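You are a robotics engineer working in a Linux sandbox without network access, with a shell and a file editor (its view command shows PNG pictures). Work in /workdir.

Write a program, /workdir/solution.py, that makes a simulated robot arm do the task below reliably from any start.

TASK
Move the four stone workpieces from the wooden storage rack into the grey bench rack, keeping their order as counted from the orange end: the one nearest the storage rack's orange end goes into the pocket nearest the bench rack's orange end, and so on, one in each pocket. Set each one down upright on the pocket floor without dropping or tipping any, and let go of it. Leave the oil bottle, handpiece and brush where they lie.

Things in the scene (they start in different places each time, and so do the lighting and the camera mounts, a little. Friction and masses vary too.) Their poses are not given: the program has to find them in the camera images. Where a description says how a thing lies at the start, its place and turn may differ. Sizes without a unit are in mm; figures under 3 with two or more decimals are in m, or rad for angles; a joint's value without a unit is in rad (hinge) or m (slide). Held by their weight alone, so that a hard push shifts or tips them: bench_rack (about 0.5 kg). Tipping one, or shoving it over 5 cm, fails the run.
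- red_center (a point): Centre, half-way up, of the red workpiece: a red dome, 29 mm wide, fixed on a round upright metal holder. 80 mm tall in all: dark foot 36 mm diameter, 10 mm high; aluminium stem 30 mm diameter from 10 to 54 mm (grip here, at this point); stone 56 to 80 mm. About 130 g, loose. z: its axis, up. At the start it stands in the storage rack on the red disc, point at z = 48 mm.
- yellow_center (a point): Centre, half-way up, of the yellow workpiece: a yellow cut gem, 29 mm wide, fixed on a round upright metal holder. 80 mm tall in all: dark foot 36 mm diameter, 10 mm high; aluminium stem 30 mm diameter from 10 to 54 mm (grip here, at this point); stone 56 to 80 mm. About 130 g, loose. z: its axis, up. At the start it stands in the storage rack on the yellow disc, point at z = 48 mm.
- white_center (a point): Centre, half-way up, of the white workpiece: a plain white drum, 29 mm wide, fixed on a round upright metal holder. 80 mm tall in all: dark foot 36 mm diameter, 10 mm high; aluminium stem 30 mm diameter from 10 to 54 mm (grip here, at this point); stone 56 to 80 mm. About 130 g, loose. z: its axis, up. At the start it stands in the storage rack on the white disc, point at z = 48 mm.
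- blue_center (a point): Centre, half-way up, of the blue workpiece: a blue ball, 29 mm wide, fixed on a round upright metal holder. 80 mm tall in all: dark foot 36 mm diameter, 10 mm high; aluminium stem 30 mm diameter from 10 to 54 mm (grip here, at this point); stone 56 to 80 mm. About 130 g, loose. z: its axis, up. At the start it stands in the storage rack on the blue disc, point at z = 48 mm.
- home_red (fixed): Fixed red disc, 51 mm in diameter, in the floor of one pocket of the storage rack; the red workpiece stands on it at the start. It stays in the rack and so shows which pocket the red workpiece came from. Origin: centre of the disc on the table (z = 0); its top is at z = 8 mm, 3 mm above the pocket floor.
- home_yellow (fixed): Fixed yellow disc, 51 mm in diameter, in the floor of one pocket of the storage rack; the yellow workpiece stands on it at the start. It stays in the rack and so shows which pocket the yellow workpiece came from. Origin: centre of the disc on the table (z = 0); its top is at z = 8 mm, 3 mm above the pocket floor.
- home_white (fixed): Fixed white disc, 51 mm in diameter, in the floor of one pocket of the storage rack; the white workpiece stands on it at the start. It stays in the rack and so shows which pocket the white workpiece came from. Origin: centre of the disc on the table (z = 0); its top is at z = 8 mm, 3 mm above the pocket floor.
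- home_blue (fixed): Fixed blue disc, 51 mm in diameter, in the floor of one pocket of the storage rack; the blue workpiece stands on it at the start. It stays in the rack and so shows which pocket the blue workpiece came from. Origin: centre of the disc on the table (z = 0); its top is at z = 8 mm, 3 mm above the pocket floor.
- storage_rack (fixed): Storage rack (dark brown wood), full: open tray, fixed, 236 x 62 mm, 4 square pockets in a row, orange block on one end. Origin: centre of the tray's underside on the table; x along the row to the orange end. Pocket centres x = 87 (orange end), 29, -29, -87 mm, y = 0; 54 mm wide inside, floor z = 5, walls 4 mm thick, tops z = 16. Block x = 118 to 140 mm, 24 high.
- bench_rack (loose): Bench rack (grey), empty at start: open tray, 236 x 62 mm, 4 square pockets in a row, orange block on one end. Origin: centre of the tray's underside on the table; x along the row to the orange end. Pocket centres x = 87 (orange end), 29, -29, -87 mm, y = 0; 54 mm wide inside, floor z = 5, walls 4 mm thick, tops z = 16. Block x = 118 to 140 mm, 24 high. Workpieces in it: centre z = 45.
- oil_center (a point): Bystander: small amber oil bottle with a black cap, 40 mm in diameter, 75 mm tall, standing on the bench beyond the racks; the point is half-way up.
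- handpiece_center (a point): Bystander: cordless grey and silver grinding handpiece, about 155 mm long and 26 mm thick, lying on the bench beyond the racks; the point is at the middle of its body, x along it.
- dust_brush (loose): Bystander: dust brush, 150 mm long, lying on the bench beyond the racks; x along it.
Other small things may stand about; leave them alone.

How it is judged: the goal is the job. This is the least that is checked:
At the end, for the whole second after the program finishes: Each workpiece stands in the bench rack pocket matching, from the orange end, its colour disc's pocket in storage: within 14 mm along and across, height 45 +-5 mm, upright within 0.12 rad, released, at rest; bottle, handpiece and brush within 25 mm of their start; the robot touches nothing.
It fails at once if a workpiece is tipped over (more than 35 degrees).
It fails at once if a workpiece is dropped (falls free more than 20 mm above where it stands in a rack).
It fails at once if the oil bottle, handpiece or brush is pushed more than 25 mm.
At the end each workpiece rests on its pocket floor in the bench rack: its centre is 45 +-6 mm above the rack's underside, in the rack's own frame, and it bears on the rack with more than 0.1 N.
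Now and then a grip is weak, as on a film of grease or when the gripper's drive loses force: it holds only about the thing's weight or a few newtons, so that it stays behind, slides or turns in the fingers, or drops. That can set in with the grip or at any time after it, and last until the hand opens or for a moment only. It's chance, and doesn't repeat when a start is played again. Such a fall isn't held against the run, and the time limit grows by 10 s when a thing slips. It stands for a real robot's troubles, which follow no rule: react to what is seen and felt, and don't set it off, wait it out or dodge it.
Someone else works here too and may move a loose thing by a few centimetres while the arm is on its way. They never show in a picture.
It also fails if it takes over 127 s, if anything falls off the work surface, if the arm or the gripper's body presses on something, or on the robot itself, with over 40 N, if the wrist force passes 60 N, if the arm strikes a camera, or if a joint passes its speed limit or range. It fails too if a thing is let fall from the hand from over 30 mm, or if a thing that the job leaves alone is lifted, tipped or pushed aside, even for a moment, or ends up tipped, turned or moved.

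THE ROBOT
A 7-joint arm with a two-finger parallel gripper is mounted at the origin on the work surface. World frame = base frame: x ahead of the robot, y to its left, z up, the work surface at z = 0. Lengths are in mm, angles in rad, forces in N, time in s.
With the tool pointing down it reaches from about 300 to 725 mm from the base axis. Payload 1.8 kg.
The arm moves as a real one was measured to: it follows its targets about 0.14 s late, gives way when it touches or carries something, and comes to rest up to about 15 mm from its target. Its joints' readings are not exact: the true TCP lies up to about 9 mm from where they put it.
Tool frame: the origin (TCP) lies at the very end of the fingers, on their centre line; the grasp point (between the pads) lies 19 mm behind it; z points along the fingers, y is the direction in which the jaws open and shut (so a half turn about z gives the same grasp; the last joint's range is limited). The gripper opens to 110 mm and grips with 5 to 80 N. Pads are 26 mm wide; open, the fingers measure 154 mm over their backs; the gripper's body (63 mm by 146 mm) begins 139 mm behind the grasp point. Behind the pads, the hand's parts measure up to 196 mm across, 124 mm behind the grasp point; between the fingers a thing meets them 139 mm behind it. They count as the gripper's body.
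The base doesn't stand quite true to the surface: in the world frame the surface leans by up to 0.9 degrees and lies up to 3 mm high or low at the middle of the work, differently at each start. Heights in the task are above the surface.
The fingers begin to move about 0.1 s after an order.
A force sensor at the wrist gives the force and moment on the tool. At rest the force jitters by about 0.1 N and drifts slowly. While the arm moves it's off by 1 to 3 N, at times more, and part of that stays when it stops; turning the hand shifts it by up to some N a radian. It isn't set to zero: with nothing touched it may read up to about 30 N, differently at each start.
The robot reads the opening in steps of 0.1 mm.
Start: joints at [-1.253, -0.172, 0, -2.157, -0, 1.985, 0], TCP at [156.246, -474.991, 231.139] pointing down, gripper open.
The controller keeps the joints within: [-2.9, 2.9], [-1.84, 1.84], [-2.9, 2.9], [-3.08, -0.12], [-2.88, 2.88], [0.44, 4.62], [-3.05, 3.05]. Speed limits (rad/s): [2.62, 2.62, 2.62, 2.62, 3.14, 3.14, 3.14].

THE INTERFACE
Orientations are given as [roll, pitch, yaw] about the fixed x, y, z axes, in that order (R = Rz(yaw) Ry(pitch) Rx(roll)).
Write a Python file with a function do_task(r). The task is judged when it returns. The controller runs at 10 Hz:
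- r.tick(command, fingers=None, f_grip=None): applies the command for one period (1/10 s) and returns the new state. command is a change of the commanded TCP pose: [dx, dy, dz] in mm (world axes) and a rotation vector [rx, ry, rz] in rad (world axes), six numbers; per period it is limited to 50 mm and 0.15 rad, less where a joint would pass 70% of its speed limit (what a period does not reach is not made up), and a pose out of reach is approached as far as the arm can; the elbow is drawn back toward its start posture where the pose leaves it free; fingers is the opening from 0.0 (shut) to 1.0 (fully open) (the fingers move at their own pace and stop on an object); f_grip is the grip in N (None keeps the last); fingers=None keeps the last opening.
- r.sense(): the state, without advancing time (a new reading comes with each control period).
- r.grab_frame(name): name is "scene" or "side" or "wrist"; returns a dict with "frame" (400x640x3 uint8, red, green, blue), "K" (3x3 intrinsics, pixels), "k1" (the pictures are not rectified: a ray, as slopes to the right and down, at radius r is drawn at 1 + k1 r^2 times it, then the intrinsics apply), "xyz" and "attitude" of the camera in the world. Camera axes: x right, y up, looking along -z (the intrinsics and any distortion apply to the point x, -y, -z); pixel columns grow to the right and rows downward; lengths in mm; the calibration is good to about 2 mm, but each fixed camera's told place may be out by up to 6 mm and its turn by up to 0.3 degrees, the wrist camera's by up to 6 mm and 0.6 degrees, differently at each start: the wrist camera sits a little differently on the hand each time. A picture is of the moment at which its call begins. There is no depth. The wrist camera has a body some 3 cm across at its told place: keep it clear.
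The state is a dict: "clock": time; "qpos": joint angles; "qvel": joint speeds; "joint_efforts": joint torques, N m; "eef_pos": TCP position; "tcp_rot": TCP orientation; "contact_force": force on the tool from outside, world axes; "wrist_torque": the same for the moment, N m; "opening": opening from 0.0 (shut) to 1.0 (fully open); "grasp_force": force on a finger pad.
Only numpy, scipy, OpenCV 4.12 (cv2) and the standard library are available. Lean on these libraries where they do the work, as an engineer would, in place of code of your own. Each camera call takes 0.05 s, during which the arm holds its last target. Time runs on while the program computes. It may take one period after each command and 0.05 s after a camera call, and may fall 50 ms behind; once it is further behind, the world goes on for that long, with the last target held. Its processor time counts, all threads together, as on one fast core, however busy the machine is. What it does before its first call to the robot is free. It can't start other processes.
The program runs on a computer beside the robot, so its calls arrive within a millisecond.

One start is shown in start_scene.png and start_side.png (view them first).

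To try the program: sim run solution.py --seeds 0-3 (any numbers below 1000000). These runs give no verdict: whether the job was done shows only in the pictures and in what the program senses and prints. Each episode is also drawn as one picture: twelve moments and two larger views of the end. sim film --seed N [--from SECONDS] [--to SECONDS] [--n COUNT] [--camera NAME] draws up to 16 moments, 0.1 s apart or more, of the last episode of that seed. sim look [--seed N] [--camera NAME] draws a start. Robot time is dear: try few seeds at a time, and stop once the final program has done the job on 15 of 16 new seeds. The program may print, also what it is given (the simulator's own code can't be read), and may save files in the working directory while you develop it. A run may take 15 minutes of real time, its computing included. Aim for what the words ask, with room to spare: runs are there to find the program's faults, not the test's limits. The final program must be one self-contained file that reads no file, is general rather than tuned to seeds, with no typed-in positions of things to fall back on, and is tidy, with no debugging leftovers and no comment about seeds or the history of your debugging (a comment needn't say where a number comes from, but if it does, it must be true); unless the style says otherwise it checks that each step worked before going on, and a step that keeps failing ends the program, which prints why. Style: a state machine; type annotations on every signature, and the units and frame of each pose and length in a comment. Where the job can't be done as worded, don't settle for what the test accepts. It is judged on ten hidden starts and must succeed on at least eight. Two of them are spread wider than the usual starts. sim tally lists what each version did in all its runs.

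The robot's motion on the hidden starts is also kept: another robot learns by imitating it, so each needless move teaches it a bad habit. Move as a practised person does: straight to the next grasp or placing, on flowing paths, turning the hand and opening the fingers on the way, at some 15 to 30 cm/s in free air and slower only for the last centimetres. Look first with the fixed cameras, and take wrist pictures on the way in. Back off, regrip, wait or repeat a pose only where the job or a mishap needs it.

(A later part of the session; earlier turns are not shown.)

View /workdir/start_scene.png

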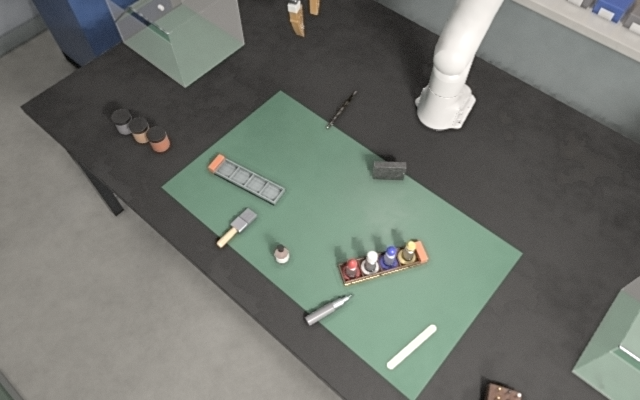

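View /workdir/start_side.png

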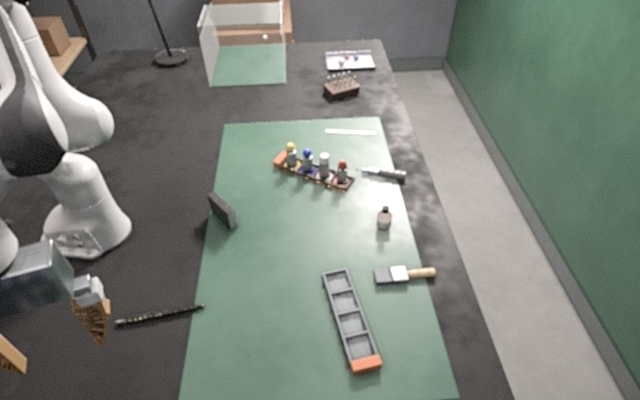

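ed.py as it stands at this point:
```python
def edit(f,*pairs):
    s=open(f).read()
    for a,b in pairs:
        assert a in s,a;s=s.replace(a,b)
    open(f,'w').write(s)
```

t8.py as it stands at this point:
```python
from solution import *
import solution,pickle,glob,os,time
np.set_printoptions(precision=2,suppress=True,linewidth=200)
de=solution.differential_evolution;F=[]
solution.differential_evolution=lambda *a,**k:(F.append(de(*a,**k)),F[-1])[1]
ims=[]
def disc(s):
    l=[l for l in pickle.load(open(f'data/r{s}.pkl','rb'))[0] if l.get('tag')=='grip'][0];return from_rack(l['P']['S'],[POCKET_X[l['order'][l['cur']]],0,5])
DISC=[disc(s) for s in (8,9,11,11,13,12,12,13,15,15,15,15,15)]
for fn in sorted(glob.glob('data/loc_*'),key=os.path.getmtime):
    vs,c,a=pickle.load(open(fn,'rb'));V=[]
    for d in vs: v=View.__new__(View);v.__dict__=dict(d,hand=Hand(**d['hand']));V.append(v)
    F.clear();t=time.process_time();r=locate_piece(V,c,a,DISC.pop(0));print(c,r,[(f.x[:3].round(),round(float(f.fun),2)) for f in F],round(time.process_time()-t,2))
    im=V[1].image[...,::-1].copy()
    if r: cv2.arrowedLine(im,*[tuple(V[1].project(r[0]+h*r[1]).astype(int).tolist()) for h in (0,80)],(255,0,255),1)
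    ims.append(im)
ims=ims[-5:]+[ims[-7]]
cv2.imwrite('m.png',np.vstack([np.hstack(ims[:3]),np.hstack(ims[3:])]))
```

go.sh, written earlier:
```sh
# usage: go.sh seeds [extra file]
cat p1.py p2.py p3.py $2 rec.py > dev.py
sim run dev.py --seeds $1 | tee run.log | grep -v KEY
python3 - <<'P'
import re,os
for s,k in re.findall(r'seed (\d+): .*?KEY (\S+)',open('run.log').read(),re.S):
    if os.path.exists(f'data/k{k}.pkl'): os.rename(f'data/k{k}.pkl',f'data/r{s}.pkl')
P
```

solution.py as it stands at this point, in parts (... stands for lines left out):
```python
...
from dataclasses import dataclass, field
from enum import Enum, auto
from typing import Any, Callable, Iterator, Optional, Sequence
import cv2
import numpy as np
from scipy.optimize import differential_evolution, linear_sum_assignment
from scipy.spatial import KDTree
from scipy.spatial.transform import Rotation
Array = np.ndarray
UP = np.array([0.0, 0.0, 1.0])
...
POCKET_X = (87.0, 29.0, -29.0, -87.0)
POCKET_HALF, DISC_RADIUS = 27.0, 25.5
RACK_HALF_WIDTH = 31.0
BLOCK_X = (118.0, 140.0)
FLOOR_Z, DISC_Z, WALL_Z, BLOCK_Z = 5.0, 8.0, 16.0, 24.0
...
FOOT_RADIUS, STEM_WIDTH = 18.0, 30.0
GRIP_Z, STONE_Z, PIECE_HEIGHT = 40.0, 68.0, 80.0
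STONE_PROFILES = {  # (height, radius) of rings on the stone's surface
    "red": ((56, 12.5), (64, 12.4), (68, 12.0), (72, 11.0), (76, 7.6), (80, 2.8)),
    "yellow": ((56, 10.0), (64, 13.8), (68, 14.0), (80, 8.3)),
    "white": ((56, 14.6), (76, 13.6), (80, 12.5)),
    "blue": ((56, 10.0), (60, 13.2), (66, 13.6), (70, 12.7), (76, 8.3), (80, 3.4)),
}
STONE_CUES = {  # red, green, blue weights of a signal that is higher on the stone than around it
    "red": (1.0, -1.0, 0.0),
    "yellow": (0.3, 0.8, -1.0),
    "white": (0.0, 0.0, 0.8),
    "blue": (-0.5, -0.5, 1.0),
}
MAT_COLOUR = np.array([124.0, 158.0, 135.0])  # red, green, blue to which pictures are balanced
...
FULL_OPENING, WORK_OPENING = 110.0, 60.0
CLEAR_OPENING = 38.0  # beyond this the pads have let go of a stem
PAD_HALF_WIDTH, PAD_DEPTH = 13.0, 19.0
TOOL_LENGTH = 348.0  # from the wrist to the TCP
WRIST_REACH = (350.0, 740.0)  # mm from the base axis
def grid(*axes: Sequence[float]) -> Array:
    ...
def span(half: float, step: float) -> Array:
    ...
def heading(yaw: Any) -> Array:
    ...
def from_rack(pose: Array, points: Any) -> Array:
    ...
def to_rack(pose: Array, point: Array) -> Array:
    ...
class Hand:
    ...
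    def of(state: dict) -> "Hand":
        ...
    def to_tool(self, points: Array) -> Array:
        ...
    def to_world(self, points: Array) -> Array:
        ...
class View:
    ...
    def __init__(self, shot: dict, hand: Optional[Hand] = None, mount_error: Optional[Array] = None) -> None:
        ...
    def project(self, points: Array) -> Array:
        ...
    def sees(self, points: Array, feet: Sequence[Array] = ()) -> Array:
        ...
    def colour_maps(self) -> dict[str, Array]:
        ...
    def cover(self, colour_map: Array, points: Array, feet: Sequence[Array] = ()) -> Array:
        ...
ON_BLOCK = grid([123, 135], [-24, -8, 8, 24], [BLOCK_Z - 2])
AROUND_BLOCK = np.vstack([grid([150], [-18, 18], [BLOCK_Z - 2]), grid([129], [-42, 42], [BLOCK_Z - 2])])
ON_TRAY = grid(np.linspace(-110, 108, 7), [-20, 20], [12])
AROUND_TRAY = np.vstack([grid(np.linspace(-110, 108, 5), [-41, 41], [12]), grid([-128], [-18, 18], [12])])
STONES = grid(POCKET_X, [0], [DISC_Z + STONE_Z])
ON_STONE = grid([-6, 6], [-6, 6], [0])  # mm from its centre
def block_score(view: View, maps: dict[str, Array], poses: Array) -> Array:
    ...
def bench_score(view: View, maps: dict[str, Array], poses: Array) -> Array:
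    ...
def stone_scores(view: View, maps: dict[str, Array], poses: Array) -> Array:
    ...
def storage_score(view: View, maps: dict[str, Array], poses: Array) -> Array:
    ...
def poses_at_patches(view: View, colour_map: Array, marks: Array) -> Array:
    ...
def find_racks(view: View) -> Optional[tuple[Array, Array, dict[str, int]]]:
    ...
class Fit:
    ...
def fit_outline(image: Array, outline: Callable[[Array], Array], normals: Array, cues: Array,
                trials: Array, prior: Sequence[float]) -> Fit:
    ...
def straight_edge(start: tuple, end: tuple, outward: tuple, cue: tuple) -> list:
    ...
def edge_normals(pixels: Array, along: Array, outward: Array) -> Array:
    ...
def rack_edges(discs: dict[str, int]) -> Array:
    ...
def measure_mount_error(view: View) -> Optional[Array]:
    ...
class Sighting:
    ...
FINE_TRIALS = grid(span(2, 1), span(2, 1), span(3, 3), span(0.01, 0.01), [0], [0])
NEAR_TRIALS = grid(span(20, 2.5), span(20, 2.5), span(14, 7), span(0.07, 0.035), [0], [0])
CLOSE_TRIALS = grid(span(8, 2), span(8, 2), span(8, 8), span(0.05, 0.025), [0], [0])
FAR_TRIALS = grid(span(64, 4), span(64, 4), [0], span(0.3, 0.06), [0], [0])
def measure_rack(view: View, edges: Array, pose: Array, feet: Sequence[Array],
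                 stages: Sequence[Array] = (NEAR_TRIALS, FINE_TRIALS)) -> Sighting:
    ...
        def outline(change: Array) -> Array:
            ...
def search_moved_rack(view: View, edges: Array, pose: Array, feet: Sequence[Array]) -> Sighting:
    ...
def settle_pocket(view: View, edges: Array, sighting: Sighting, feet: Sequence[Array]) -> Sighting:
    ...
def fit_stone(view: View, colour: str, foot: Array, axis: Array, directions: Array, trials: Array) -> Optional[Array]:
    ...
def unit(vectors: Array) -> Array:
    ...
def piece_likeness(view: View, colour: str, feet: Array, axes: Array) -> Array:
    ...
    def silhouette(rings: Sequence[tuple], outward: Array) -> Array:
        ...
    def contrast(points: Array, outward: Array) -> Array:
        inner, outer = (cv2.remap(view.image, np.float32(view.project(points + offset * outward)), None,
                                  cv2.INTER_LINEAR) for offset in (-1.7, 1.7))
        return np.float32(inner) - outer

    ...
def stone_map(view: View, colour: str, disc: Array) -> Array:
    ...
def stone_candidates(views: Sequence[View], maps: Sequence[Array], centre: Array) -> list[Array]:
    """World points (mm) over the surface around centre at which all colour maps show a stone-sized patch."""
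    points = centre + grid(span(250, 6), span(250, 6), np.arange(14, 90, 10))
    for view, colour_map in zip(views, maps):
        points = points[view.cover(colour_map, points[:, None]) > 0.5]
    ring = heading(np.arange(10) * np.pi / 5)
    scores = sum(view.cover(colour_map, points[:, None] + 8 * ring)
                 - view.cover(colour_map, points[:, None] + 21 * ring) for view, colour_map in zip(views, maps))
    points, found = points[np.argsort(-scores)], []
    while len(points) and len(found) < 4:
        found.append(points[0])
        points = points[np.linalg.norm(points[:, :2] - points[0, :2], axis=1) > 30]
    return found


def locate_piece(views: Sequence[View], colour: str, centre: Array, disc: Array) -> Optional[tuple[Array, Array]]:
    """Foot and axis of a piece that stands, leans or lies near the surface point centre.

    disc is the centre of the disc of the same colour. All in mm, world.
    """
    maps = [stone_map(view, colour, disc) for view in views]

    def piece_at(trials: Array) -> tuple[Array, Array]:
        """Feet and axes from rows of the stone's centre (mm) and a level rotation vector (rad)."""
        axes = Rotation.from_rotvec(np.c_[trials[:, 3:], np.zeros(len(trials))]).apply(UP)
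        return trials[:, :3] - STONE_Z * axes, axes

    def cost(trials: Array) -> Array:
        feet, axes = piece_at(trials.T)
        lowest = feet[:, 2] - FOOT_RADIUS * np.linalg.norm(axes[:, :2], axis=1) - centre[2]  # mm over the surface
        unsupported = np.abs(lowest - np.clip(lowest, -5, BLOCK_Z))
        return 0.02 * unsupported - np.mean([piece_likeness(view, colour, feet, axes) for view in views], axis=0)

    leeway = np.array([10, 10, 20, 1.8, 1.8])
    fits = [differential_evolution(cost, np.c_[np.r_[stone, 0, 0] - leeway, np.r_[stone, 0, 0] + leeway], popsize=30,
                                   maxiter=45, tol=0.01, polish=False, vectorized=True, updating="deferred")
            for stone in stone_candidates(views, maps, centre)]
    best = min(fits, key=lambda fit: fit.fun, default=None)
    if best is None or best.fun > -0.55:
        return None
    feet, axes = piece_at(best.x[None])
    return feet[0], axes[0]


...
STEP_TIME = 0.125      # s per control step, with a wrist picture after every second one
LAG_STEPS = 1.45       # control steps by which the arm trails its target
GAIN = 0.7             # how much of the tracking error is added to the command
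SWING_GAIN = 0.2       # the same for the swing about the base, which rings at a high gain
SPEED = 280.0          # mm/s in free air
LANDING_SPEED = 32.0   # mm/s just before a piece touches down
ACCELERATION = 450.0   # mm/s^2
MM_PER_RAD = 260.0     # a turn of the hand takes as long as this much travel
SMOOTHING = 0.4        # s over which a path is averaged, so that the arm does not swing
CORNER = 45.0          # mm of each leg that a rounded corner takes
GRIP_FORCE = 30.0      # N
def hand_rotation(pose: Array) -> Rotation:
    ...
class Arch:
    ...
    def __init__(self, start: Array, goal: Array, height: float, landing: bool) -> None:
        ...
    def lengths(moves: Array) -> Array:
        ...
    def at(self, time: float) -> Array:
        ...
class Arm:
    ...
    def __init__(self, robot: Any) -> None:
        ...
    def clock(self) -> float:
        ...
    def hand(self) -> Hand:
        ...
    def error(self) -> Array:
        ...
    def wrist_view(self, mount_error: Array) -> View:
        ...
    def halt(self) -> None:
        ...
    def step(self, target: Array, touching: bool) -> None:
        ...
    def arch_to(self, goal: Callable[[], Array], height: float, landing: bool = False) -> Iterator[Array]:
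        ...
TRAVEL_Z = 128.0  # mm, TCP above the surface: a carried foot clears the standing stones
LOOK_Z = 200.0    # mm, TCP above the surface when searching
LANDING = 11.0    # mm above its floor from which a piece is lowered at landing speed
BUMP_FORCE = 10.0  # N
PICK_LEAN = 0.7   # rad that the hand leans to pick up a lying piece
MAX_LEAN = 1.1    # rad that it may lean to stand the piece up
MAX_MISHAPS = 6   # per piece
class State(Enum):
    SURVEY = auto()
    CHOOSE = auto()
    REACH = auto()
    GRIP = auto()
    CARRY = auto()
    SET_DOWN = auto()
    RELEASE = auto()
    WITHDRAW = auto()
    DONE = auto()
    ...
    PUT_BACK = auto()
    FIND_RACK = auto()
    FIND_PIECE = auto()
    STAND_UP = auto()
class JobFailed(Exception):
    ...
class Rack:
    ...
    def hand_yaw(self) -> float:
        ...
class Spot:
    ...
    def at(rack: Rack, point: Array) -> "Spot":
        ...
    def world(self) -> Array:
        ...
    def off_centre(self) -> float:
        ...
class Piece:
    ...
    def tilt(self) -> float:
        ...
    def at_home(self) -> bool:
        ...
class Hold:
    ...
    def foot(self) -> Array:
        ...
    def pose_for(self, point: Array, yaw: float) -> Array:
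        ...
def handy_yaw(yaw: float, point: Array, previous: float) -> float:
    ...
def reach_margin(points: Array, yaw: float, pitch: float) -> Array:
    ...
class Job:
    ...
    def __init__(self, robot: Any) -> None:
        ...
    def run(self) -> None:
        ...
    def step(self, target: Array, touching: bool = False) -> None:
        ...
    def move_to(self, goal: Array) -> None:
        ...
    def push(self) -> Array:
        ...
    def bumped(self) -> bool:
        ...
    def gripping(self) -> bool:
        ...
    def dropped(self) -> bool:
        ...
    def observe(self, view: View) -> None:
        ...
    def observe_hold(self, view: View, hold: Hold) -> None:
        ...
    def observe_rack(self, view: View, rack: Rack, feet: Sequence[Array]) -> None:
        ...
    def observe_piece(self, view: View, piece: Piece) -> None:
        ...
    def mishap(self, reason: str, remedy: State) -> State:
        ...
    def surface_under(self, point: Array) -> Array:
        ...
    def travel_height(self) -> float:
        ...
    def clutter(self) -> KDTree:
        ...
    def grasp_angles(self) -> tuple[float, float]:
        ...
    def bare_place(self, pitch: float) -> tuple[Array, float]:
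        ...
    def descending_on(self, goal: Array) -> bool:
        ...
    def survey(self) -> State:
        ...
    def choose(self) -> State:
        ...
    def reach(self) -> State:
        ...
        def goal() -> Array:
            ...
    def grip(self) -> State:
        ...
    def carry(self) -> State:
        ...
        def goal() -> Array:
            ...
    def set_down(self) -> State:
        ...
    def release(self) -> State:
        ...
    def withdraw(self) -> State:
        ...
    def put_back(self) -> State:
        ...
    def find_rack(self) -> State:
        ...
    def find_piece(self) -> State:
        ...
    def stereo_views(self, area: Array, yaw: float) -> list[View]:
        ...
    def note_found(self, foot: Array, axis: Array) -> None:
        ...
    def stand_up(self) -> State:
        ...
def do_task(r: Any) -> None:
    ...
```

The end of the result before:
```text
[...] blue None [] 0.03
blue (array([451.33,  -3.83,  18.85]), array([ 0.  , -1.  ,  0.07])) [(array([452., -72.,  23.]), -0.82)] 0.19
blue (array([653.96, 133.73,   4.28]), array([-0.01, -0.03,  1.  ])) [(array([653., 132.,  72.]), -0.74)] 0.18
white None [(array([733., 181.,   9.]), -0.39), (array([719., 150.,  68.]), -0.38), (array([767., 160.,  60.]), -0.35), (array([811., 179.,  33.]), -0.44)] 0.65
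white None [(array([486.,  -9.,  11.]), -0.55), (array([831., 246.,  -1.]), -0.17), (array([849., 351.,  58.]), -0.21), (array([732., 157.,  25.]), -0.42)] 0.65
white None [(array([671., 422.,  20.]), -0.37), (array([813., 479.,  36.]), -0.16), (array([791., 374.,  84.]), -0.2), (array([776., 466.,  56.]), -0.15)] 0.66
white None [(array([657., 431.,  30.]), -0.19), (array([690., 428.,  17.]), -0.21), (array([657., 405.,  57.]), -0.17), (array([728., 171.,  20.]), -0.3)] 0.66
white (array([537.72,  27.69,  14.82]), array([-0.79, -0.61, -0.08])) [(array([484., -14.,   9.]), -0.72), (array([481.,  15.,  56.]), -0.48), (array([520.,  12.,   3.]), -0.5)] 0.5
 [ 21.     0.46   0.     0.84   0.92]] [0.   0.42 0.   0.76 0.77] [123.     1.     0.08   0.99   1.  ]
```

```bash
cd /workdir; python3 - <<'E'
from ed import edit
edit('p1.py',("(-1.7, 1.7)","(-2.2, 2.2)"),("points[np.argsort(-scores)], []","points[np.argsort(np.linalg.norm(points - centre, axis=1) / 400 - scores)], []"),("best.fun > -0.55","best.fun > -0.57"))
E
cat p1.py p2.py p3.py > solution.py; export OPENBLAS_NUM_THREADS=1; python3 t8.py | cut -c1-200; sh go.sh 15-16 inj3.py
```

```text
red (array([505.83, -68.51,  16.25]), array([ 0.74, -0.67,  0.08])) [(array([ 556., -114.,   22.]), -0.87)] 0.18
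yellow (array([482.42,  99.47,  21.55]), array([-0.86,  0.49, -0.15])) [(array([424., 133.,  11.]), -0.68)] 0.19
yellow (array([561.11, 185.49,  22.91]), array([-0.91, -0.42, -0.04])) [(array([500., 157.,  20.]), -0.58), (array([495., 260.,  39.]), -0.53), (array([524., 185.,  11.]), -0.55)] 0.52
yellow (array([428.98, 381.92,  -5.81]), array([-0.02, -0.01,  1.  ])) [(array([428., 382.,  62.]), -0.81)] 0.18
blue (array([475.41, 145.1 ,  19.46]), array([0.81, 0.57, 0.14])) [(array([530., 184.,  29.]), -0.69)] 0.18
blue None [] 0.03
blue (array([451.08,  -3.44,  20.32]), array([ 0.  , -1.  ,  0.07])) [(array([451., -71.,  25.]), -0.86)] 0.14
blue (array([653.81, 133.8 ,   0.48]), array([-0.  , -0.03,  1.  ])) [(array([654., 131.,  68.]), -0.77)] 0.15
white (array([538.94,  27.63,  23.12]), array([-0.82, -0.56, -0.11])) [(array([733., 182.,   6.]), -0.45), (array([483., -11.,  16.]), -0.68), (array([735., 165.,  77.]), -0.36), (array([519.,  10.,  
white None [(array([487.,  -9.,  12.]), -0.57), (array([725., 166.,  28.]), -0.44), (array([819., 229.,  35.]), -0.21), (array([852., 336.,  86.]), -0.17)] 0.66
white None [(array([678., 424.,   8.]), -0.4), (array([790., 383.,  82.]), -0.17), (array([704., 425.,  35.]), -0.36), (array([794., 472.,  54.]), -0.14)] 0.67
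white None [(array([656., 437.,  19.]), -0.23), (array([688., 430.,  15.]), -0.2), (array([727., 172.,  22.]), -0.31), (array([646., 407.,  68.]), -0.3)] 0.64
white (array([537.76,  27.55,  14.88]), array([-0.8 , -0.6 , -0.06])) [(array([483., -13.,  11.]), -0.76), (array([476.,   9.,  71.]), -0.57), (array([520.,  13.,   4.]), -0.55)] 0.48
seed 15: ran (34.13 s, 1.13 s of it while the program computed)
  peaks (forces smoothed over 0.04 s; joint_speed as a share of its limit): {'wrist_N': 9.48, 'joint_speed': 0.43}
  printed:
      angles 0.28 0.0
    6.3 s, white piece: it slipped out of the fingers
      locate (array([541.2,  25.9,  23.9]), array([-78. , -60.8, -14.6])) 0.61
      angles 0.66 0.0
     15.0 release white hold [ 35.3   0.  -15.7] 0.0 foot [-0.7  4.3  4. ] push [ 0.5 -0.   0.1]
      angles 0.87 -0.7
     23.9 release white hold [30.   0.  17.2] 0.0 foot [-0.8 -1.6  6.3] push [0.6 0.5 6.7]
      angles 0.86 0.0
     31.4 release white hold [ 0.8  0.  18.2] 0.0 foot [ 0.1  0.6 -3.9] push [-0.9  0.2  5.5]
    All four workpieces stand in the bench rack.
     end white [ 1.3 -0.9 -0. ] True 32.8
seed 16: ran (40.58 s, 0.38 s of it while the program computed)
  peaks (forces smoothed over 0.04 s; joint_speed as a share of its limit): {'wrist_N': 9.76, 'joint_speed': 0.64}
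  printed:
      angles -0.94 0.0
    5.0 s, red piece: it slipped out of the fingers
      locate None 0.03
      locate None 0.02
      locate (array([629.6, -58.5,  22.2]), array([ 90.2, -42.1,   9.8])) 0.18
      angles -0.44 0.0
     18.9 release red hold [-38.9   0.  -10.6] 0.0 foot [-1.2 -2.8  4.7] push [-1.3  0.1  3.8]
      angles 1.72 -0.7
     29.5 release red hold [28.  -0.  17.8] 0.0 foot [ 0.2 -3.4  3.8] push [-0.6  0.7  4.6]
      angles 1.72 0.0
     37.8 release red hold [ 2.4 -0.  20.9] 0.0 foot [-1.7 -3.  -2.6] push [-2.6 -1.6 11.6]
    All four workpieces stand in the bench rack.
     end red [-2.8  2.2  0. ] True 39.2
seed 15 drawn, picture: /workdir/pics/film_85_15.png
seed 16 drawn, picture: /workdir/pics/film_85_16.png
2 run
```

```bash
cd /workdir; sed -i 's/best.fun > -0.57/best.fun > -0.62/' p1.py; cat p1.py p2.py p3.py > solution.py; awk 'length>120{print FNR": "length}' solution.py; python3 - <<'E'
import ast,re
s=open('solution.py').read();t=ast.parse(s)
for n in ast.walk(t):
    if isinstance(n,ast.FunctionDef):
        if n.returns is None or any(a.annotation is None and a.arg!='self' for a in n.args.args): print('unannotated',n.name)
        if len(re.findall(r'\b'+n.name+r'\b',s,re.I))<2: print('unused',n.name)
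for c in set(re.findall(r'\b[A-Z][A-Z_]{2,}\b',s)):
    if len(re.findall(r'\b'+c+r'\b',s))<2: print('unused',c)
E
sed -n 1,60p solution.py; cat p2.py
```

```bash
cd /workdir; cat p3.py
```

```text
unused do_task
unused BORDER_REPLICATE
"""Move four stone workpieces from the storage rack to the bench rack, keeping their order.

The scene camera finds the racks and the order of the stones. The wrist camera, calibrated on the
fingertips, follows racks and stones while the arm moves. The wrist force tells when a piece is down.

Units are mm, rad, N and s. Points are in the world (base) frame unless a comment says otherwise.
A rack pose is [x, y, z, yaw] of the rack's origin. A hand pose is [x, y, z, yaw, pitch] of the TCP,
where pitch leans the hand from straight down about the axis along which the jaws open.
"""
from dataclasses import dataclass, field
from enum import Enum, auto
from typing import Any, Callable, Iterator, Optional, Sequence

import cv2
import numpy as np
from scipy.optimize import differential_evolution, linear_sum_assignment
from scipy.spatial import KDTree
from scipy.spatial.transform import Rotation

Array = np.ndarray
UP = np.array([0.0, 0.0, 1.0])

# Racks: mm, rack frame.
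POCKET_X = (87.0, 29.0, -29.0, -87.0)
POCKET_HALF, DISC_RADIUS = 27.0, 25.5
RACK_HALF_WIDTH = 31.0
BLOCK_X = (118.0, 140.0)
FLOOR_Z, DISC_Z, WALL_Z, BLOCK_Z = 5.0, 8.0, 16.0, 24.0

# Workpieces: mm, heights above the underside of the foot.
FOOT_RADIUS, STEM_WIDTH = 18.0, 30.0
GRIP_Z, STONE_Z, PIECE_HEIGHT = 40.0, 68.0, 80.0
STONE_PROFILES = {  # (height, radius) of rings on the stone's surface
    "red": ((56, 12.5), (64, 12.4), (68, 12.0), (72, 11.0), (76, 7.6), (80, 2.8)),
    "yellow": ((56, 10.0), (64, 13.8), (68, 14.0), (80, 8.3)),
    "white": ((56, 14.6), (76, 13.6), (80, 12.5)),
    "blue": ((56, 10.0), (60, 13.2), (66, 13.6), (70, 12.7), (76, 8.3), (80, 3.4)),
}
STONE_CUES = {  # red, green, blue weights of a signal that is higher on the stone than around it
    "red": (1.0, -1.0, 0.0),
    "yellow": (0.3, 0.8, -1.0),
    "white": (0.0, 0.0, 0.8),
    "blue": (-0.5, -0.5, 1.0),
}

MAT_COLOUR = np.array([124.0, 158.0, 135.0])  # red, green, blue to which pictures are balanced

# Hand: mm, tool frame.
FULL_OPENING, WORK_OPENING = 110.0, 60.0
CLEAR_OPENING = 38.0  # beyond this the pads have let go of a stem
PAD_HALF_WIDTH, PAD_DEPTH = 13.0, 19.0
TOOL_LENGTH = 348.0  # from the wrist to the TCP
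WRIST_REACH = (350.0, 740.0)  # mm from the base axis


# ---------------------------------------------------------------- geometry and cameras

def grid(*axes: Sequence[float]) -> Array:
    """Every combination of the values on the axes, one per row."""
    return np.stack(np.meshgrid(*axes, indexing="ij"), -1).reshape(-1, len(axes)).astype(float)


# ---------------------------------------------------------------- moving the arm

STEP_TIME = 0.125      # s per control step, with a wrist picture after every second one
LAG_STEPS = 1.45       # control steps by which the arm trails its target
GAIN = 0.7             # how much of the tracking error is added to the command
SWING_GAIN = 0.2       # the same for the swing about the base, which rings at a high gain
SPEED = 280.0          # mm/s in free air
LANDING_SPEED = 32.0   # mm/s just before a piece touches down
ACCELERATION = 450.0   # mm/s^2
MM_PER_RAD = 260.0     # a turn of the hand takes as long as this much travel
SMOOTHING = 0.4        # s over which a path is averaged, so that the arm does not swing
CORNER = 45.0          # mm of each leg that a rounded corner takes
GRIP_FORCE = 30.0      # N


def hand_rotation(pose: Array) -> Rotation:
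    """Orientation of the tool frame at a hand pose."""
    return Rotation.from_euler("xyz", [np.pi, pose[4], pose[3]])


class Arch:
    """A timed path between hand poses: up, across at a given TCP height and down, with rounded corners."""

    def __init__(self, start: Array, goal: Array, height: float, landing: bool) -> None:
        """height is in mm, world. A landing arch ends at landing speed instead of at rest."""
        first, last = start.copy(), goal.copy()
        first[2], last[2] = max(start[2], height), max(goal[2], height)
        crossing = (last - first) * min(0.5, CORNER / max(self.lengths(last - first), 1.0))
        share = np.linspace(0, 1, 30)[:, None]
        rise = (first - start) * min(1.0, CORNER / max(first[2] - start[2], 1.0))
        fall = (goal - last) * min(1.0, CORNER / max(last[2] - goal[2], 1.0))
        knots = np.vstack([start, first - (1 - share) ** 2 * rise + share ** 2 * crossing,
                           last - (1 - share) ** 2 * crossing + share ** 2 * fall, goal])
        knot_distance = np.r_[0, np.cumsum(self.lengths(np.diff(knots, axis=0)) + 1e-6)]
        distance, gap = np.linspace(0, knot_distance[-1], int(knot_distance[-1] / 4) + 5, retstep=True)  # mm
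        self.poses = np.stack([np.interp(distance, knot_distance, column) for column in knots.T], 1)

        bend = np.linalg.norm(np.gradient(np.gradient(self.poses[:, :3], gap, axis=0), gap, axis=0), axis=1)
        speed = np.minimum(SPEED, np.sqrt(2 * ACCELERATION / np.maximum(bend, 1e-6)))
        self.end_speed = LANDING_SPEED if landing else 0.0
        speed[0], speed[-1] = 0.0, self.end_speed
        speed = np.sqrt((speed ** 2 + 2 * ACCELERATION * np.abs(distance - distance[:, None])).min(1))
        self.times = np.r_[0, np.cumsum(2 * gap / (speed[1:] + speed[:-1]))]  # s

    @staticmethod
    def lengths(moves: Array) -> Array:
        """How long moves between hand poses are, as mm of travel."""
        turn = np.hypot(moves[..., 3], 1.7 * moves[..., 4])  # rad; leaning swings the whole forearm, so it counts more
        return np.maximum(np.linalg.norm(moves[..., :3], axis=-1), MM_PER_RAD * turn)

    def at(self, time: float) -> Array:
        """The hand pose at a time (s) after the start."""
        times = time + np.linspace(-SMOOTHING / 2, SMOOTHING / 2, 15)
        pose = np.array([np.interp(times, self.times, column).mean() for column in self.poses.T])
        pose[2] -= self.end_speed * np.maximum(times - self.times[-1], 0).mean()
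        return pose


class Arm:
    """Follows hand poses step by step, trimming away most of the error that friction and load leave."""

    def __init__(self, robot: Any) -> None:
        self.robot = robot
        self.state = robot.sense()
        self.target = np.r_[self.state["eef_pos"], self.state["tcp_rot"][2], 0.0]  # hand pose
        self.recent = [self.target] * 3  # the last targets, newest first
        self.sent_position, self.sent_rotation = self.target[:3], hand_rotation(self.target)
        self.sent_at = self.clock
        self.trim = np.zeros(6)      # added to the target: mm and rotation vector, world
        self.arrears = np.zeros(6)   # the part of the trim that makes up for commands cut short
        self.opening = FULL_OPENING  # mm, as ordered

    @property
    def clock(self) -> float:
        return self.state["clock"]

    @property
    def hand(self) -> Hand:
        return Hand.of(self.state)

    @property
    def error(self) -> Array:
        """Where the hand should be by now less where it is: mm and rotation vector, world."""
        lag = LAG_STEPS - 0.5 * (self.clock - self.sent_at) / STEP_TIME
        due = np.array([np.interp(lag, range(3), column) for column in np.transpose(self.recent)])
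        hand = self.hand
        return np.r_[due[:3] - hand.tcp, (hand_rotation(due) * Rotation.from_matrix(hand.axes.T)).as_rotvec()]

    def wrist_view(self, mount_error: Array) -> View:
        hand = Hand.of(self.robot.sense())
        view = View(self.robot.grab_frame("wrist"), hand, mount_error)
        self.state = self.robot.sense()
        return view

    def halt(self) -> None:
        """Take the target back to where the hand is."""
        self.target = np.r_[self.hand.tcp, self.target[3:]]
        self.recent = [self.target] * 3

    def step(self, target: Array, touching: bool) -> None:
        """Send one hand pose. Where the hand may touch something, it is not pushed down any harder."""
        error, height_trim = self.error, self.trim[2]
        if not touching:
            stride = Arch.lengths(self.recent[0] - self.recent[2]) / 2  # mm per step
            usual = np.repeat([2.5, 0.02], 3) + 0.8 * stride / np.repeat([1, MM_PER_RAD], 3)  # mm, rad
            self.arrears += 0.3 * np.clip(error - np.clip(error, -usual, usual), -2 * usual, 2 * usual)
        swing = np.r_[heading(np.arctan2(target[0], -target[1])), np.zeros(3)]
        self.trim = GAIN * error + (SWING_GAIN - GAIN) * (error @ swing) * swing + self.arrears
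        if touching:
            self.trim[2] = max(self.trim[2], min(height_trim, self.arrears[2]))
        position = target[:3] + self.trim[:3]
        turn = (Rotation.from_rotvec(self.trim[3:]) * hand_rotation(target) * self.sent_rotation.inv()).as_rotvec()
        move = position - self.sent_position
        move /= max(1.0, np.linalg.norm(move) / 49)     # mm, within the controller's limit per period
        turn /= max(1.0, np.linalg.norm(turn) / 0.148)  # rad, likewise
        self.state = self.robot.tick([*move, *turn], fingers=self.opening / FULL_OPENING, f_grip=GRIP_FORCE)
        self.sent_position = self.sent_position + move
        self.sent_rotation = Rotation.from_rotvec(turn) * self.sent_rotation
        self.target, self.recent, self.sent_at = target, [target] + self.recent[:2], self.clock

    def arch_to(self, goal: Callable[[], Array], height: float, landing: bool = False) -> Iterator[Array]:
        """Hand poses, one per step, on an arch of a height (mm, world) that bends as the goal is seen to shift.

        The pace eases when a joint runs fast, and on the way down until the hand is lined up.
        """
        planned = goal()
        arch = Arch(self.target, planned, height, landing)
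        summit_time = arch.times[np.argmax(arch.poses[:, 2] > height - 20)]
        time, shift = 0.0, np.zeros(5)
        while time < arch.times[-1] + (0 if landing else STEP_TIME):
            if time >= summit_time:
                wanted = goal() - planned - shift
                shift += 0.6 * wanted / max(1.0, Arch.lengths(wanted) / 20)
            pace = np.interp(np.abs(self.state["qvel"]).max(), [1.5, 2.0], [1, 0.4])
            if np.linalg.norm((arch.at(time) - planned)[:2]) < 15:
                miss = Arch.lengths(goal() - planned - shift) + max(0, np.linalg.norm(self.error[:2]) - 8)  # mm
                pace *= np.interp(miss, [4, 12], [1, 0.15]) if time >= summit_time else 1
            time += STEP_TIME * pace
            yield arch.at(time) + shift
```

```text


# ---------------------------------------------------------------- the job

TRAVEL_Z = 128.0  # mm, TCP above the surface: a carried foot clears the standing stones
LOOK_Z = 200.0    # mm, TCP above the surface when searching
LANDING = 11.0    # mm above its floor from which a piece is lowered at landing speed
BUMP_FORCE = 10.0  # N
PICK_LEAN = 0.7   # rad that the hand leans to pick up a lying piece
MAX_LEAN = 1.1    # rad that it may lean to stand the piece up
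MAX_MISHAPS = 6   # per piece


class State(Enum):
    SURVEY = auto()
    CHOOSE = auto()
    REACH = auto()
    GRIP = auto()
    CARRY = auto()
    SET_DOWN = auto()
    RELEASE = auto()
    WITHDRAW = auto()
    DONE = auto()
    # Entered only after a mishap:
    PUT_BACK = auto()
    FIND_RACK = auto()
    FIND_PIECE = auto()
    STAND_UP = auto()


class JobFailed(Exception):
    """A step keeps failing; the message says why."""


@dataclass(eq=False)
class Rack:
    edges: Array              # edge samples, rack frame
    pose: Array               # rack pose
    turn: float = 0.0         # rad from the rack's yaw to the hand's when it works there
    seen_at: float = -np.inf  # s, when the wrist camera last measured it

    @property
    def hand_yaw(self) -> float:
        return self.pose[3] + self.turn


@dataclass(eq=False)
class Spot:
    """A place for a piece's foot. It is kept in a rack's frame, so it follows when the rack is measured anew."""
    rack: Rack
    local: Array  # mm, rack frame

    @staticmethod
    def at(rack: Rack, point: Array) -> "Spot":
        return Spot(rack, to_rack(rack.pose, point))

    @property
    def world(self) -> Array:
        return from_rack(self.rack.pose, self.local)

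    @property
    def off_centre(self) -> float:
        """mm, along or across the rack, from the middle of the nearest pocket."""
        return max(np.abs(self.local[0] - POCKET_X).min(), abs(self.local[1]))


@dataclass(eq=False)
class Piece:
    colour: str
    spot: Spot  # where it is or, while it is held, where it was taken from
    home: Spot  # the middle of its pocket's floor in the bench rack
    axis: Array = field(default_factory=UP.copy)  # from foot to stone, world
    seen_at: float = -np.inf  # s, when the wrist camera last saw it at its spot
    mishaps: int = 0

    @property
    def tilt(self) -> float:
        """rad from upright."""
        return float(np.arccos(self.axis[2]))

    @property
    def at_home(self) -> bool:
        return (self.spot.rack is self.home.rack and not self.tilt
                and np.abs(self.spot.local - self.home.local).max() < POCKET_HALF - FOOT_RADIUS - 1)


@dataclass
class Hold:
    """How a piece sits in the hand."""
    gripped_foot: Array  # mm, tool frame
    axis: Array          # tool frame
    pitch: float         # rad, of the hand when it sets the piece down
    slide: float = 0.0   # mm that it has been seen to slide out since it was gripped

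    @property
    def foot(self) -> Array:
        """mm, tool frame."""
        return self.gripped_foot - self.slide * self.axis

    def pose_for(self, point: Array, yaw: float) -> Array:
        """The hand pose at a yaw that sets the piece down with its foot at a point (mm, world)."""
        pose = np.r_[point, yaw, self.pitch]
        pose[:3] -= hand_rotation(pose).apply(self.foot)
        return pose


def handy_yaw(yaw: float, point: Array, previous: float) -> float:
    """Of the hand yaws that give the same grasp at a point (mm, world), the handiest after the previous yaw."""
    bearing = np.arctan2(point[1], point[0])  # the yaw at which the last joint is in the middle of its range
    options = [option for option in yaw + np.pi * np.arange(-5, 5) if abs(option - bearing) < 2.4]
    return min(options, key=lambda option: abs(option - previous))


def reach_margin(points: Array, yaw: float, pitch: float) -> Array:
    """By how much (mm) the wrist is within its reach, with the TCP at world points and the hand leaning by pitch."""
    radius = np.linalg.norm((points + TOOL_LENGTH * np.sin(pitch) * heading(yaw))[..., :2], axis=-1)
    return np.minimum(radius - WRIST_REACH[0], WRIST_REACH[1] - radius)


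class Job:
    """The state machine: each state is a method that returns the next state."""

    storage: Rack
    bench: Rack
    piece: Piece          # the one being worked on
    destination: Spot     # where it is being taken
    mount_error: Array    # of the wrist camera: mm, tool frame
    overview: View        # the scene camera's picture in which the racks were found
    overview_pose: Array  # rack pose of the storage rack in that picture

    def __init__(self, robot: Any) -> None:
        self.robot = robot
        self.arm = Arm(robot)
        self.pieces: list[Piece] = []  # in the order in which they are moved
        self.hold: Optional[Hold] = None
        self.forces: list[Array] = []  # N, world, one reading per step

    def run(self) -> None:
        state = State.SURVEY
        while state is not State.DONE:
            state = getattr(self, state.name.lower())()

    # ---- sensing on the move

    def step(self, target: Array, touching: bool = False) -> None:
        """Move on to a hand pose, and take a wrist picture every second time."""
        self.arm.step(target, touching)
        self.forces.append(self.arm.state["contact_force"])
        if len(self.forces) % 2 == 0:
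            self.observe(self.arm.wrist_view(self.mount_error))

    def move_to(self, goal: Array) -> None:
        """Rise, then cross to a hand pose."""
        for target in self.arm.arch_to(lambda: goal, goal[2]):
            self.step(target)

    def push(self) -> Array:
        """The force on the hand (N, world) beyond what the sensor has been reading lately."""
        return self.forces[-1] - np.median(self.forces[-12:], axis=0)

    def bumped(self) -> bool:
        """Whether the hand has just run into something; if so, it is stopped."""
        if np.linalg.norm(self.push()) < BUMP_FORCE:
            return False
        self.arm.halt()
        return True

    def gripping(self) -> bool:
        return self.arm.state["grasp_force"] > GRIP_FORCE / 2

    def dropped(self) -> bool:
        return self.arm.hand.opening < STEM_WIDTH / 2

    def observe(self, view: View) -> None:
        """Bring racks, pieces and the hold up to date from a wrist picture."""
        resting = [piece for piece in self.pieces if self.hold is None or piece is not self.piece]
        feet = [piece.spot.world for piece in resting]
        if self.hold is not None:
            self.observe_hold(view, self.hold)
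            self.observe_rack(view, self.bench, [*feet, view.hand.to_world(self.hold.foot)])
            return
        for rack in (self.storage, self.bench):
            self.observe_rack(view, rack, feet)
        for piece in resting:
            nearby = np.linalg.norm((piece.spot.world - view.hand.tcp)[:2]) < 130
            if nearby and piece.spot.rack.seen_at > 0 and view.hand.opening > CLEAR_OPENING:
                self.observe_piece(view, piece)

    def observe_hold(self, view: View, hold: Hold) -> None:
        axis = view.hand.axes @ hold.axis
        shift = fit_stone(view, self.piece.colour, view.hand.to_world(hold.gripped_foot), axis,
                          np.array([-axis, view.hand.axes[:, 1]]), grid(np.arange(-4, 46, 2), span(2, 1)))
        if shift is not None:
            hold.slide = shift[0] if shift[0] > (2 if hold.slide else 5) else 0.0

    def observe_rack(self, view: View, rack: Rack, feet: Sequence[Array]) -> None:
        sighting = measure_rack(view, rack.edges, rack.pose, feet)
        doubtful = sighting.support < 0.72 or np.linalg.norm(sighting.pose[:2] - rack.pose[:2]) > 12
        aim = self.piece.spot if self.hold is None else self.piece.home
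        offset = view.hand.tcp - aim.world  # mm, world
        approaching = rack is aim.rack and np.linalg.norm(offset[:2]) < 200 and offset[2] > 60
        if doubtful and approaching and (rack is self.bench or rack.seen_at < 0):
            sighting = max(sighting, search_moved_rack(view, rack.edges, rack.pose, feet), key=lambda s: s.weight)
        if rack is self.bench and sighting.weight > 0:
            sighting = settle_pocket(view, rack.edges, sighting, feet)
        unmoved = rack.seen_at > 0 and np.linalg.norm(sighting.pose[:3] - rack.pose[:3]) < 5
        convincing = sighting.support >= 0.72 and not sighting.glimpse
        if sighting.sharp and (convincing or (unmoved and sighting.support > 0.6)):
            rack.pose, rack.seen_at = sighting.pose, self.arm.clock

    def observe_piece(self, view: View, piece: Piece) -> None:
        foot = piece.spot.world
        shift = fit_stone(view, piece.colour, foot, piece.axis, np.eye(3)[:2], grid(span(10, 1), span(10, 1)))
        if shift is not None:
            piece.spot, piece.seen_at = Spot.at(piece.spot.rack, foot + [*shift, 0]), self.arm.clock

    # ---- planning

    def mishap(self, reason: str, remedy: State) -> State:
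        """Report what went wrong and go on to its remedy, unless this piece keeps giving trouble."""
        self.piece.mishaps += 1
        if self.piece.mishaps > MAX_MISHAPS:
            raise JobFailed(f"too many mishaps with the {self.piece.colour} piece, the last: {reason}")
        print(f"{self.arm.clock:.1f} s, {self.piece.colour} piece: {reason}")
        return remedy

    def surface_under(self, point: Array) -> Array:
        """The point of the work surface under a point (mm, world), going by the heights of the racks."""
        racks = np.array([self.storage.pose, self.bench.pose if self.bench.seen_at > 0 else self.storage.pose])
        nearness = 1 / (1 + np.sum((racks[:, :2] - point[:2]) ** 2, axis=1))
        return np.r_[point[:2], np.average(racks[:, 2], weights=nearness)]

    def travel_height(self) -> float:
        """TCP height (mm, world) for crossing the bench."""
        return max(self.storage.pose[2], self.bench.pose[2]) + TRAVEL_Z

    def clutter(self) -> KDTree:
        """Surface points (x, y in mm, world) that are not bare mat."""
        points = grid(np.arange(100, 950, 8), np.arange(-800, 800, 8), [0])
        points = points[self.overview.cover(self.overview.colour_maps()["mat"], points[:, None]) < 0.3]
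        points += (self.storage.pose - self.overview_pose)[:3]
        return KDTree(np.vstack([points, from_rack(self.bench.pose, self.bench.edges[:, 0])])[:, :2])

    def grasp_angles(self) -> tuple[float, float]:
        """Hand yaw and pitch (rad) for gripping the piece as it stands, leans or lies."""
        piece, foot, previous = self.piece, self.piece.spot.world, self.arm.target[3]
        if piece.tilt:  # lean over the stone's end as far as the surface and the arm's reach allow
            toward = np.arctan2(piece.axis[1], piece.axis[0])
            leans = np.minimum(piece.tilt, PICK_LEAN - np.array([0, 0.1, 0.2]))
            lean = next((lean for lean in leans if reach_margin(foot + GRIP_Z * piece.axis, toward, lean) > 0), 0.0)
            yaw = handy_yaw(toward, foot, np.arctan2(foot[1], foot[0]))
            return yaw, lean * np.cos(yaw - toward)
        if piece.spot.off_centre < POCKET_HALF:  # jaws across the row
            return piece.spot.rack.hand_yaw, 0.0
        yaws = np.array([handy_yaw(yaw, foot, previous) for yaw in previous + span(1.5, 0.25)])
        fingers = foot + np.array([-45, -32, 32, 45])[:, None, None] * heading(yaws + np.pi / 2)
        room = np.minimum(self.clutter().query(fingers[..., :2])[0].min(0), 30)  # mm
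        return yaws[np.argmax(room - 3 * np.abs(yaws - previous))], 0.0

    def bare_place(self, pitch: float) -> tuple[Array, float]:
        """A bare surface point nearby (mm, world), and a yaw (rad) at which the hand can lean there by pitch."""
        start, clutter = self.arm.target, self.clutter()
        points = grid(start[0] + span(260, 20), start[1] + span(260, 20), [0])
        options = []
        for yaw in start[3] + span(2.4, 0.2):
            under_hand = points + np.array([0, 60, 120])[:, None, None] * np.sign(pitch) * heading(yaw)
            room = np.minimum(clutter.query(under_hand[..., :2])[0], 80).T @ [4, 2, 1]  # mm, weighted
            feasible = ((reach_margin(points, yaw, pitch) > 60) & (reach_margin(points, yaw, 0.0) > 60)
                        & (np.abs(yaw - np.arctan2(points[:, 1], points[:, 0])) < 1.7))
            scores = room - 0.2 * np.linalg.norm(points - start[:3], axis=1) - 25 * abs(yaw - start[3]) + 1e3 * feasible
            options.append((scores.max(), yaw, scores.argmax()))
        _, yaw, best = max(options)
        return self.surface_under(points[best]), yaw

    def descending_on(self, goal: Array) -> bool:
        """Whether the hand is on its way down onto a hand pose, about to get among the pieces."""
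        offset = self.arm.target - goal
        return np.linalg.norm(offset[:2]) < 5 and 15 < offset[2] < 50 and self.arm.target[2] < self.arm.recent[1][2]

    # ---- states

    def survey(self) -> State:
        """Find the racks with the scene camera, calibrate the wrist camera and settle the order of work."""
        for _ in range(3):
            self.overview = View(self.robot.grab_frame("scene"))
            found = find_racks(self.overview)
            self.mount_error = measure_mount_error(self.arm.wrist_view(np.zeros(3)))
            if found is not None and self.mount_error is not None:
                break
        else:
            raise JobFailed("the racks were not found" if found is None else "the fingertips were not found")
        self.overview_pose, bench_pose, pockets = found
        self.storage, self.bench = Rack(rack_edges(pockets), self.overview_pose), Rack(rack_edges({}), bench_pose)
        yaw = self.arm.target[3] / 3  # between the hand's yaw now and straight ahead
        for rack in (self.storage, self.bench, self.storage):  # as little turning between the racks as can be
            yaw = handy_yaw(rack.pose[3], rack.pose, yaw)
            rack.turn = yaw - rack.pose[3]
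        self.pieces = [Piece(colour, Spot(self.storage, np.array([POCKET_X[pocket], 0, DISC_Z])),
                             Spot(self.bench, np.array([POCKET_X[pocket], 0, FLOOR_Z])))
                       for colour, pocket in pockets.items()]
        # Start at the end from which the wrist camera looks along the empty rack.
        self.pieces.sort(key=lambda piece: piece.home.local[0] * np.cos(self.bench.turn))
        return State.CHOOSE

    def choose(self) -> State:
        """Take the first piece that does not stand in its pocket."""
        waiting = [piece for piece in self.pieces if not piece.at_home]
        if not waiting:
            return State.WITHDRAW
        self.piece = waiting[0]
        if self.piece.spot.rack is self.bench:
            return self.mishap("it does not sit well in its pocket", State.FIND_PIECE)
        return State.REACH

    def reach(self) -> State:
        """Bring the open fingers down on either side of the stem, and check that they get there."""
        piece, rack, began = self.piece, self.piece.spot.rack, self.arm.clock
        yaw, pitch = self.grasp_angles()
        turn = yaw - rack.pose[3]
        room = 13 + 18 * max(piece.axis[2], 0)  # mm that the fingers may go below the grip point
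        depth = min(PAD_DEPTH, (room - PAD_HALF_WIDTH * abs(np.sin(pitch))) / np.cos(pitch))

        def goal() -> Array:
            pose = np.r_[piece.spot.world + GRIP_Z * piece.axis, rack.pose[3] + turn, pitch]
            pose[:3] += hand_rotation(pose).apply([0, 0, depth])
            return pose

        self.arm.opening = WORK_OPENING
        overhead = Arch.lengths((goal() - self.arm.target) * [1, 1, 0, 1, 1]) < 12
        for target in self.arm.arch_to(goal, goal()[2] if overhead else self.travel_height()):
            self.step(target)
            if self.bumped():
                if np.linalg.norm(goal()[:3] - self.arm.hand.tcp) < 7:
                    return State.GRIP
                return self.mishap("the fingers met something on the way", State.FIND_PIECE)
            if self.descending_on(goal()) and piece.seen_at < began - 10:
                return self.mishap("it is not where it was", State.FIND_PIECE)
        for _ in range(12):
            if np.abs(goal()[:3] - self.arm.target[:3] + self.arm.error[:3]).max() < 4.5:
                return State.GRIP
            self.step(goal())
        return self.mishap("the hand does not get there", State.FIND_PIECE)

    def grip(self) -> State:
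        """Close the fingers and check that they press on something as wide as the stem."""
        self.arm.opening = 0.0
        for _ in range(6):
            self.step(self.arm.target, touching=True)
            hand = self.arm.hand
            if self.gripping() and abs(hand.opening - STEM_WIDTH) < 6:
                centred = np.array([1, 0, 1])  # the jaws have centred and squared it along their own axis
                axis = unit(self.piece.axis @ hand.axes * centred)
                self.hold = Hold(hand.to_tool(self.piece.spot.world) * centred, axis, np.arctan2(-axis[0], -axis[2]))
                return State.CARRY if abs(self.hold.axis[0]) < 0.2 else State.STAND_UP
            if self.dropped():
                return self.mishap("the fingers closed on nothing", State.FIND_PIECE)
        return self.mishap("the grip is weak or askew", State.RELEASE)

    def carry(self) -> State:
        """Lift the piece over the others and bring it down to just above its pocket's floor."""
        piece, self.destination = self.piece, self.piece.home

        def goal() -> Array:
            return self.hold.pose_for(piece.home.world + LANDING * UP, self.bench.hand_yaw)

        for target in self.arm.arch_to(goal, self.travel_height(), landing=True):
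            self.step(target)
            if self.dropped():
                return self.mishap("it slipped out of the fingers", State.FIND_PIECE)
            lifting = not piece.tilt and np.linalg.norm(target[:2] - piece.spot.world[:2]) < 12
            if lifting and (self.hold.slide > 10 or not self.gripping()):
                return self.mishap("the grip gives way as it is lifted", State.PUT_BACK)
            if self.bumped():
                if np.linalg.norm(target[:2] - goal()[:2]) < 5:
                    break
                return self.mishap("it met something on the way", State.FIND_RACK)
            if self.descending_on(goal()) and self.arm.clock - self.bench.seen_at > 1.2:
                return self.mishap("the bench rack is not where it was", State.FIND_RACK)
        return State.SET_DOWN

    def set_down(self) -> State:
        """Lower the piece until the wrist feels it stand, and check that it is where it should be."""
        yaw, height = self.arm.target[3], self.arm.target[2]
        for _ in range(30):
            foot = self.arm.hand.to_world(self.hold.foot) - self.destination.world  # mm from the destination
            aligned = np.linalg.norm(foot[:2]) < 5.5 or self.destination.off_centre > POCKET_HALF
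            if self.dropped():
                return self.mishap("it slipped out of the fingers", State.FIND_PIECE)
            room = self.arm.hand.tcp[2] - self.destination.world[2]  # mm under the fingertips
            gave_way = room < 9 or (room < 17 and (self.push()[2] > 1.8 or not self.gripping()))  # a weak grip
            if self.push()[2] > 3 or gave_way:
                rack_in_place = self.destination.rack is self.storage or self.arm.clock - self.bench.seen_at < 0.6
                if foot[2] < 6 or (aligned and rack_in_place and self.push()[2] > 6):
                    return State.RELEASE
                if self.push()[2] > 6:
                    break
            if aligned or foot[2] < 8:
                height -= LANDING_SPEED * STEP_TIME
            target = self.hold.pose_for(self.destination.world, yaw)
            self.step(np.r_[target[:2], height, target[3:]], touching=height < target[2] + 5)
        self.arm.halt()
        return self.mishap("it does not get down to the floor", State.FIND_RACK)

    def release(self) -> State:
        """Stop pressing, open the fingers and check that they have let go."""
        if self.hold is not None:
            foot, axis = self.arm.hand.to_world(self.hold.foot), self.arm.hand.axes @ self.hold.axis
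            self.piece.spot = Spot.at(self.destination.rack, np.r_[foot[:2], self.destination.world[2]])
            self.piece.axis = UP if axis[2] > 0.5 else axis
            self.piece.seen_at, self.hold = -np.inf, None
        self.arm.halt()
        self.arm.opening = WORK_OPENING
        for _ in range(12):
            self.step(self.arm.target, touching=True)
            if self.arm.hand.opening > CLEAR_OPENING:
                return State.CHOOSE
        raise JobFailed("the fingers do not open")

    def withdraw(self) -> State:
        """Rise clear of the pieces and check that each has been seen standing in its pocket."""
        self.move_to(np.r_[self.arm.target[:2], self.travel_height(), self.arm.target[3:]])
        for piece in self.pieces:
            if not (piece.at_home and piece.seen_at > 0):
                self.piece = piece
                return self.mishap("it was not seen standing in its pocket", State.FIND_PIECE)
        return State.DONE

    def put_back(self) -> State:
        """Lower a sliding piece to where it was taken from, to grip it anew."""
        self.destination = self.piece.spot
        if self.arm.hand.to_world(self.hold.gripped_foot)[2] < self.destination.world[2] + 2:
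            return State.RELEASE
        goal = self.hold.pose_for(self.destination.world + LANDING * UP, self.arm.target[3])
        if self.arm.target[2] > goal[2]:
            for target in self.arm.arch_to(lambda: goal, goal[2], landing=True):
                self.step(target)
                if self.dropped() or self.bumped():
                    break
        return State.SET_DOWN

    def find_rack(self) -> State:
        """Carry the piece to where the whole bench rack is in the wrist camera's view."""
        began, yaw = self.arm.clock, self.bench.hand_yaw
        self.move_to(np.r_[self.bench.pose[:3] - 80 * heading(yaw) + (TRAVEL_Z + 30) * UP, yaw, 0.0])
        if self.dropped():
            return self.mishap("it slipped out of the fingers", State.FIND_PIECE)
        if self.bench.seen_at < began:
            return self.mishap("the bench rack is not to be seen", State.FIND_RACK)
        return State.CARRY if abs(self.hold.axis[0]) < 0.2 else State.STAND_UP

    def find_piece(self) -> State:
        """See whether the piece stands in the pocket under the hand; if not, search for it from higher up."""
        piece, centre = self.piece, self.piece.spot.world
        if self.hold is not None:
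            centre, self.hold = self.arm.hand.tcp, None
            if np.linalg.norm((centre - piece.home.world)[:2]) < POCKET_HALF:
                piece.spot, piece.axis = piece.home, UP
        self.arm.opening = WORK_OPENING
        for _ in range(4):
            self.step(self.arm.target)
        if self.arm.clock - piece.seen_at < 2 * STEP_TIME and piece.spot.off_centre < 7 and not piece.tilt:
            return State.CHOOSE if piece.at_home else State.REACH

        yaw = handy_yaw(self.arm.target[3], centre, self.arm.target[3])
        for ahead in (0, -170, 170):  # mm along the camera's direction
            area = self.surface_under(centre + ahead * heading(yaw))
            views = self.stereo_views(area, yaw)
            found = locate_piece(views, piece.colour, area, from_rack(self.storage.pose, piece.home.local))
            if found is not None:
                self.note_found(*found)
                return State.CHOOSE if piece.at_home else State.REACH
        return self.mishap("it is nowhere to be seen", State.FIND_PIECE)

    def stereo_views(self, area: Array, yaw: float) -> list[View]:
        """Two wrist pictures of the surface around a point (mm, world), taken side by side at a hand yaw."""
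        middle = area - 70 * heading(yaw) + LOOK_Z * UP
        middle[:2] *= np.clip(np.linalg.norm(middle[:2]), 380, 650) / np.linalg.norm(middle[:2])
        stations = [middle + side * heading(yaw + np.pi / 2) for side in (-50, 50)]
        views = []
        for station in sorted(stations, key=lambda point: np.linalg.norm(point - self.arm.target[:3])):
            self.move_to(np.r_[station, yaw, 0.0])
            views.append(self.arm.wrist_view(self.mount_error))
        return views

    def note_found(self, foot: Array, axis: Array) -> None:
        """Record the piece's foot (mm, world) and axis, taking its height from what it evidently rests on."""
        upright = axis[2] > np.cos(0.17)
        if upright:
            foot, axis = foot + STONE_Z * (axis - UP), UP
        rack = self.bench if Spot.at(self.bench, foot).off_centre < POCKET_HALF else self.storage
        floor = self.surface_under(foot)[2]
        if Spot.at(rack, foot).off_centre < POCKET_HALF:
            floor = rack.pose[2] + (FLOOR_Z if rack is self.bench else DISC_Z)
        gap = foot[2] - FOOT_RADIUS * np.linalg.norm(axis[:2]) - floor
        if upright or gap < 7:
            foot = foot - gap * UP
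        self.piece.spot, self.piece.axis, self.piece.seen_at = Spot.at(rack, foot), axis, self.arm.clock

    def stand_up(self) -> State:
        """Swing a piece that was picked up lying to upright over a bare spot, to be gripped there from above.

        If the hand would have to lean too far, the piece is first laid down facing a handier way.
        """
        hold, side = self.hold, np.sign(-self.hold.axis[0])
        if -hold.axis[2] > np.cos(MAX_LEAN):
            foot, yaw = self.bare_place(hold.pitch)
        else:
            hold.pitch = side * np.arcsin(hold.axis[2])
            middle, yaw = self.bare_place(-side * PICK_LEAN)
            foot = middle + side * GRIP_Z * heading(yaw) + FOOT_RADIUS * UP
        self.destination = Spot.at(self.storage, foot)
        goal = hold.pose_for(foot + 2 * LANDING * UP, yaw)
        for target in self.arm.arch_to(lambda: goal, self.travel_height() + PAD_DEPTH, landing=True):
            self.step(target)
            if self.dropped():
                return self.mishap("it slipped out of the fingers", State.FIND_PIECE)
            if self.bumped():
                return self.mishap("it met something on the way", State.STAND_UP)
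        return State.SET_DOWN


def do_task(r: Any) -> None:
    try:
        Job(r).run()
        print("All four workpieces stand in the bench rack.")
    except JobFailed as failure:
        print(f"Stopped: {failure}")
```

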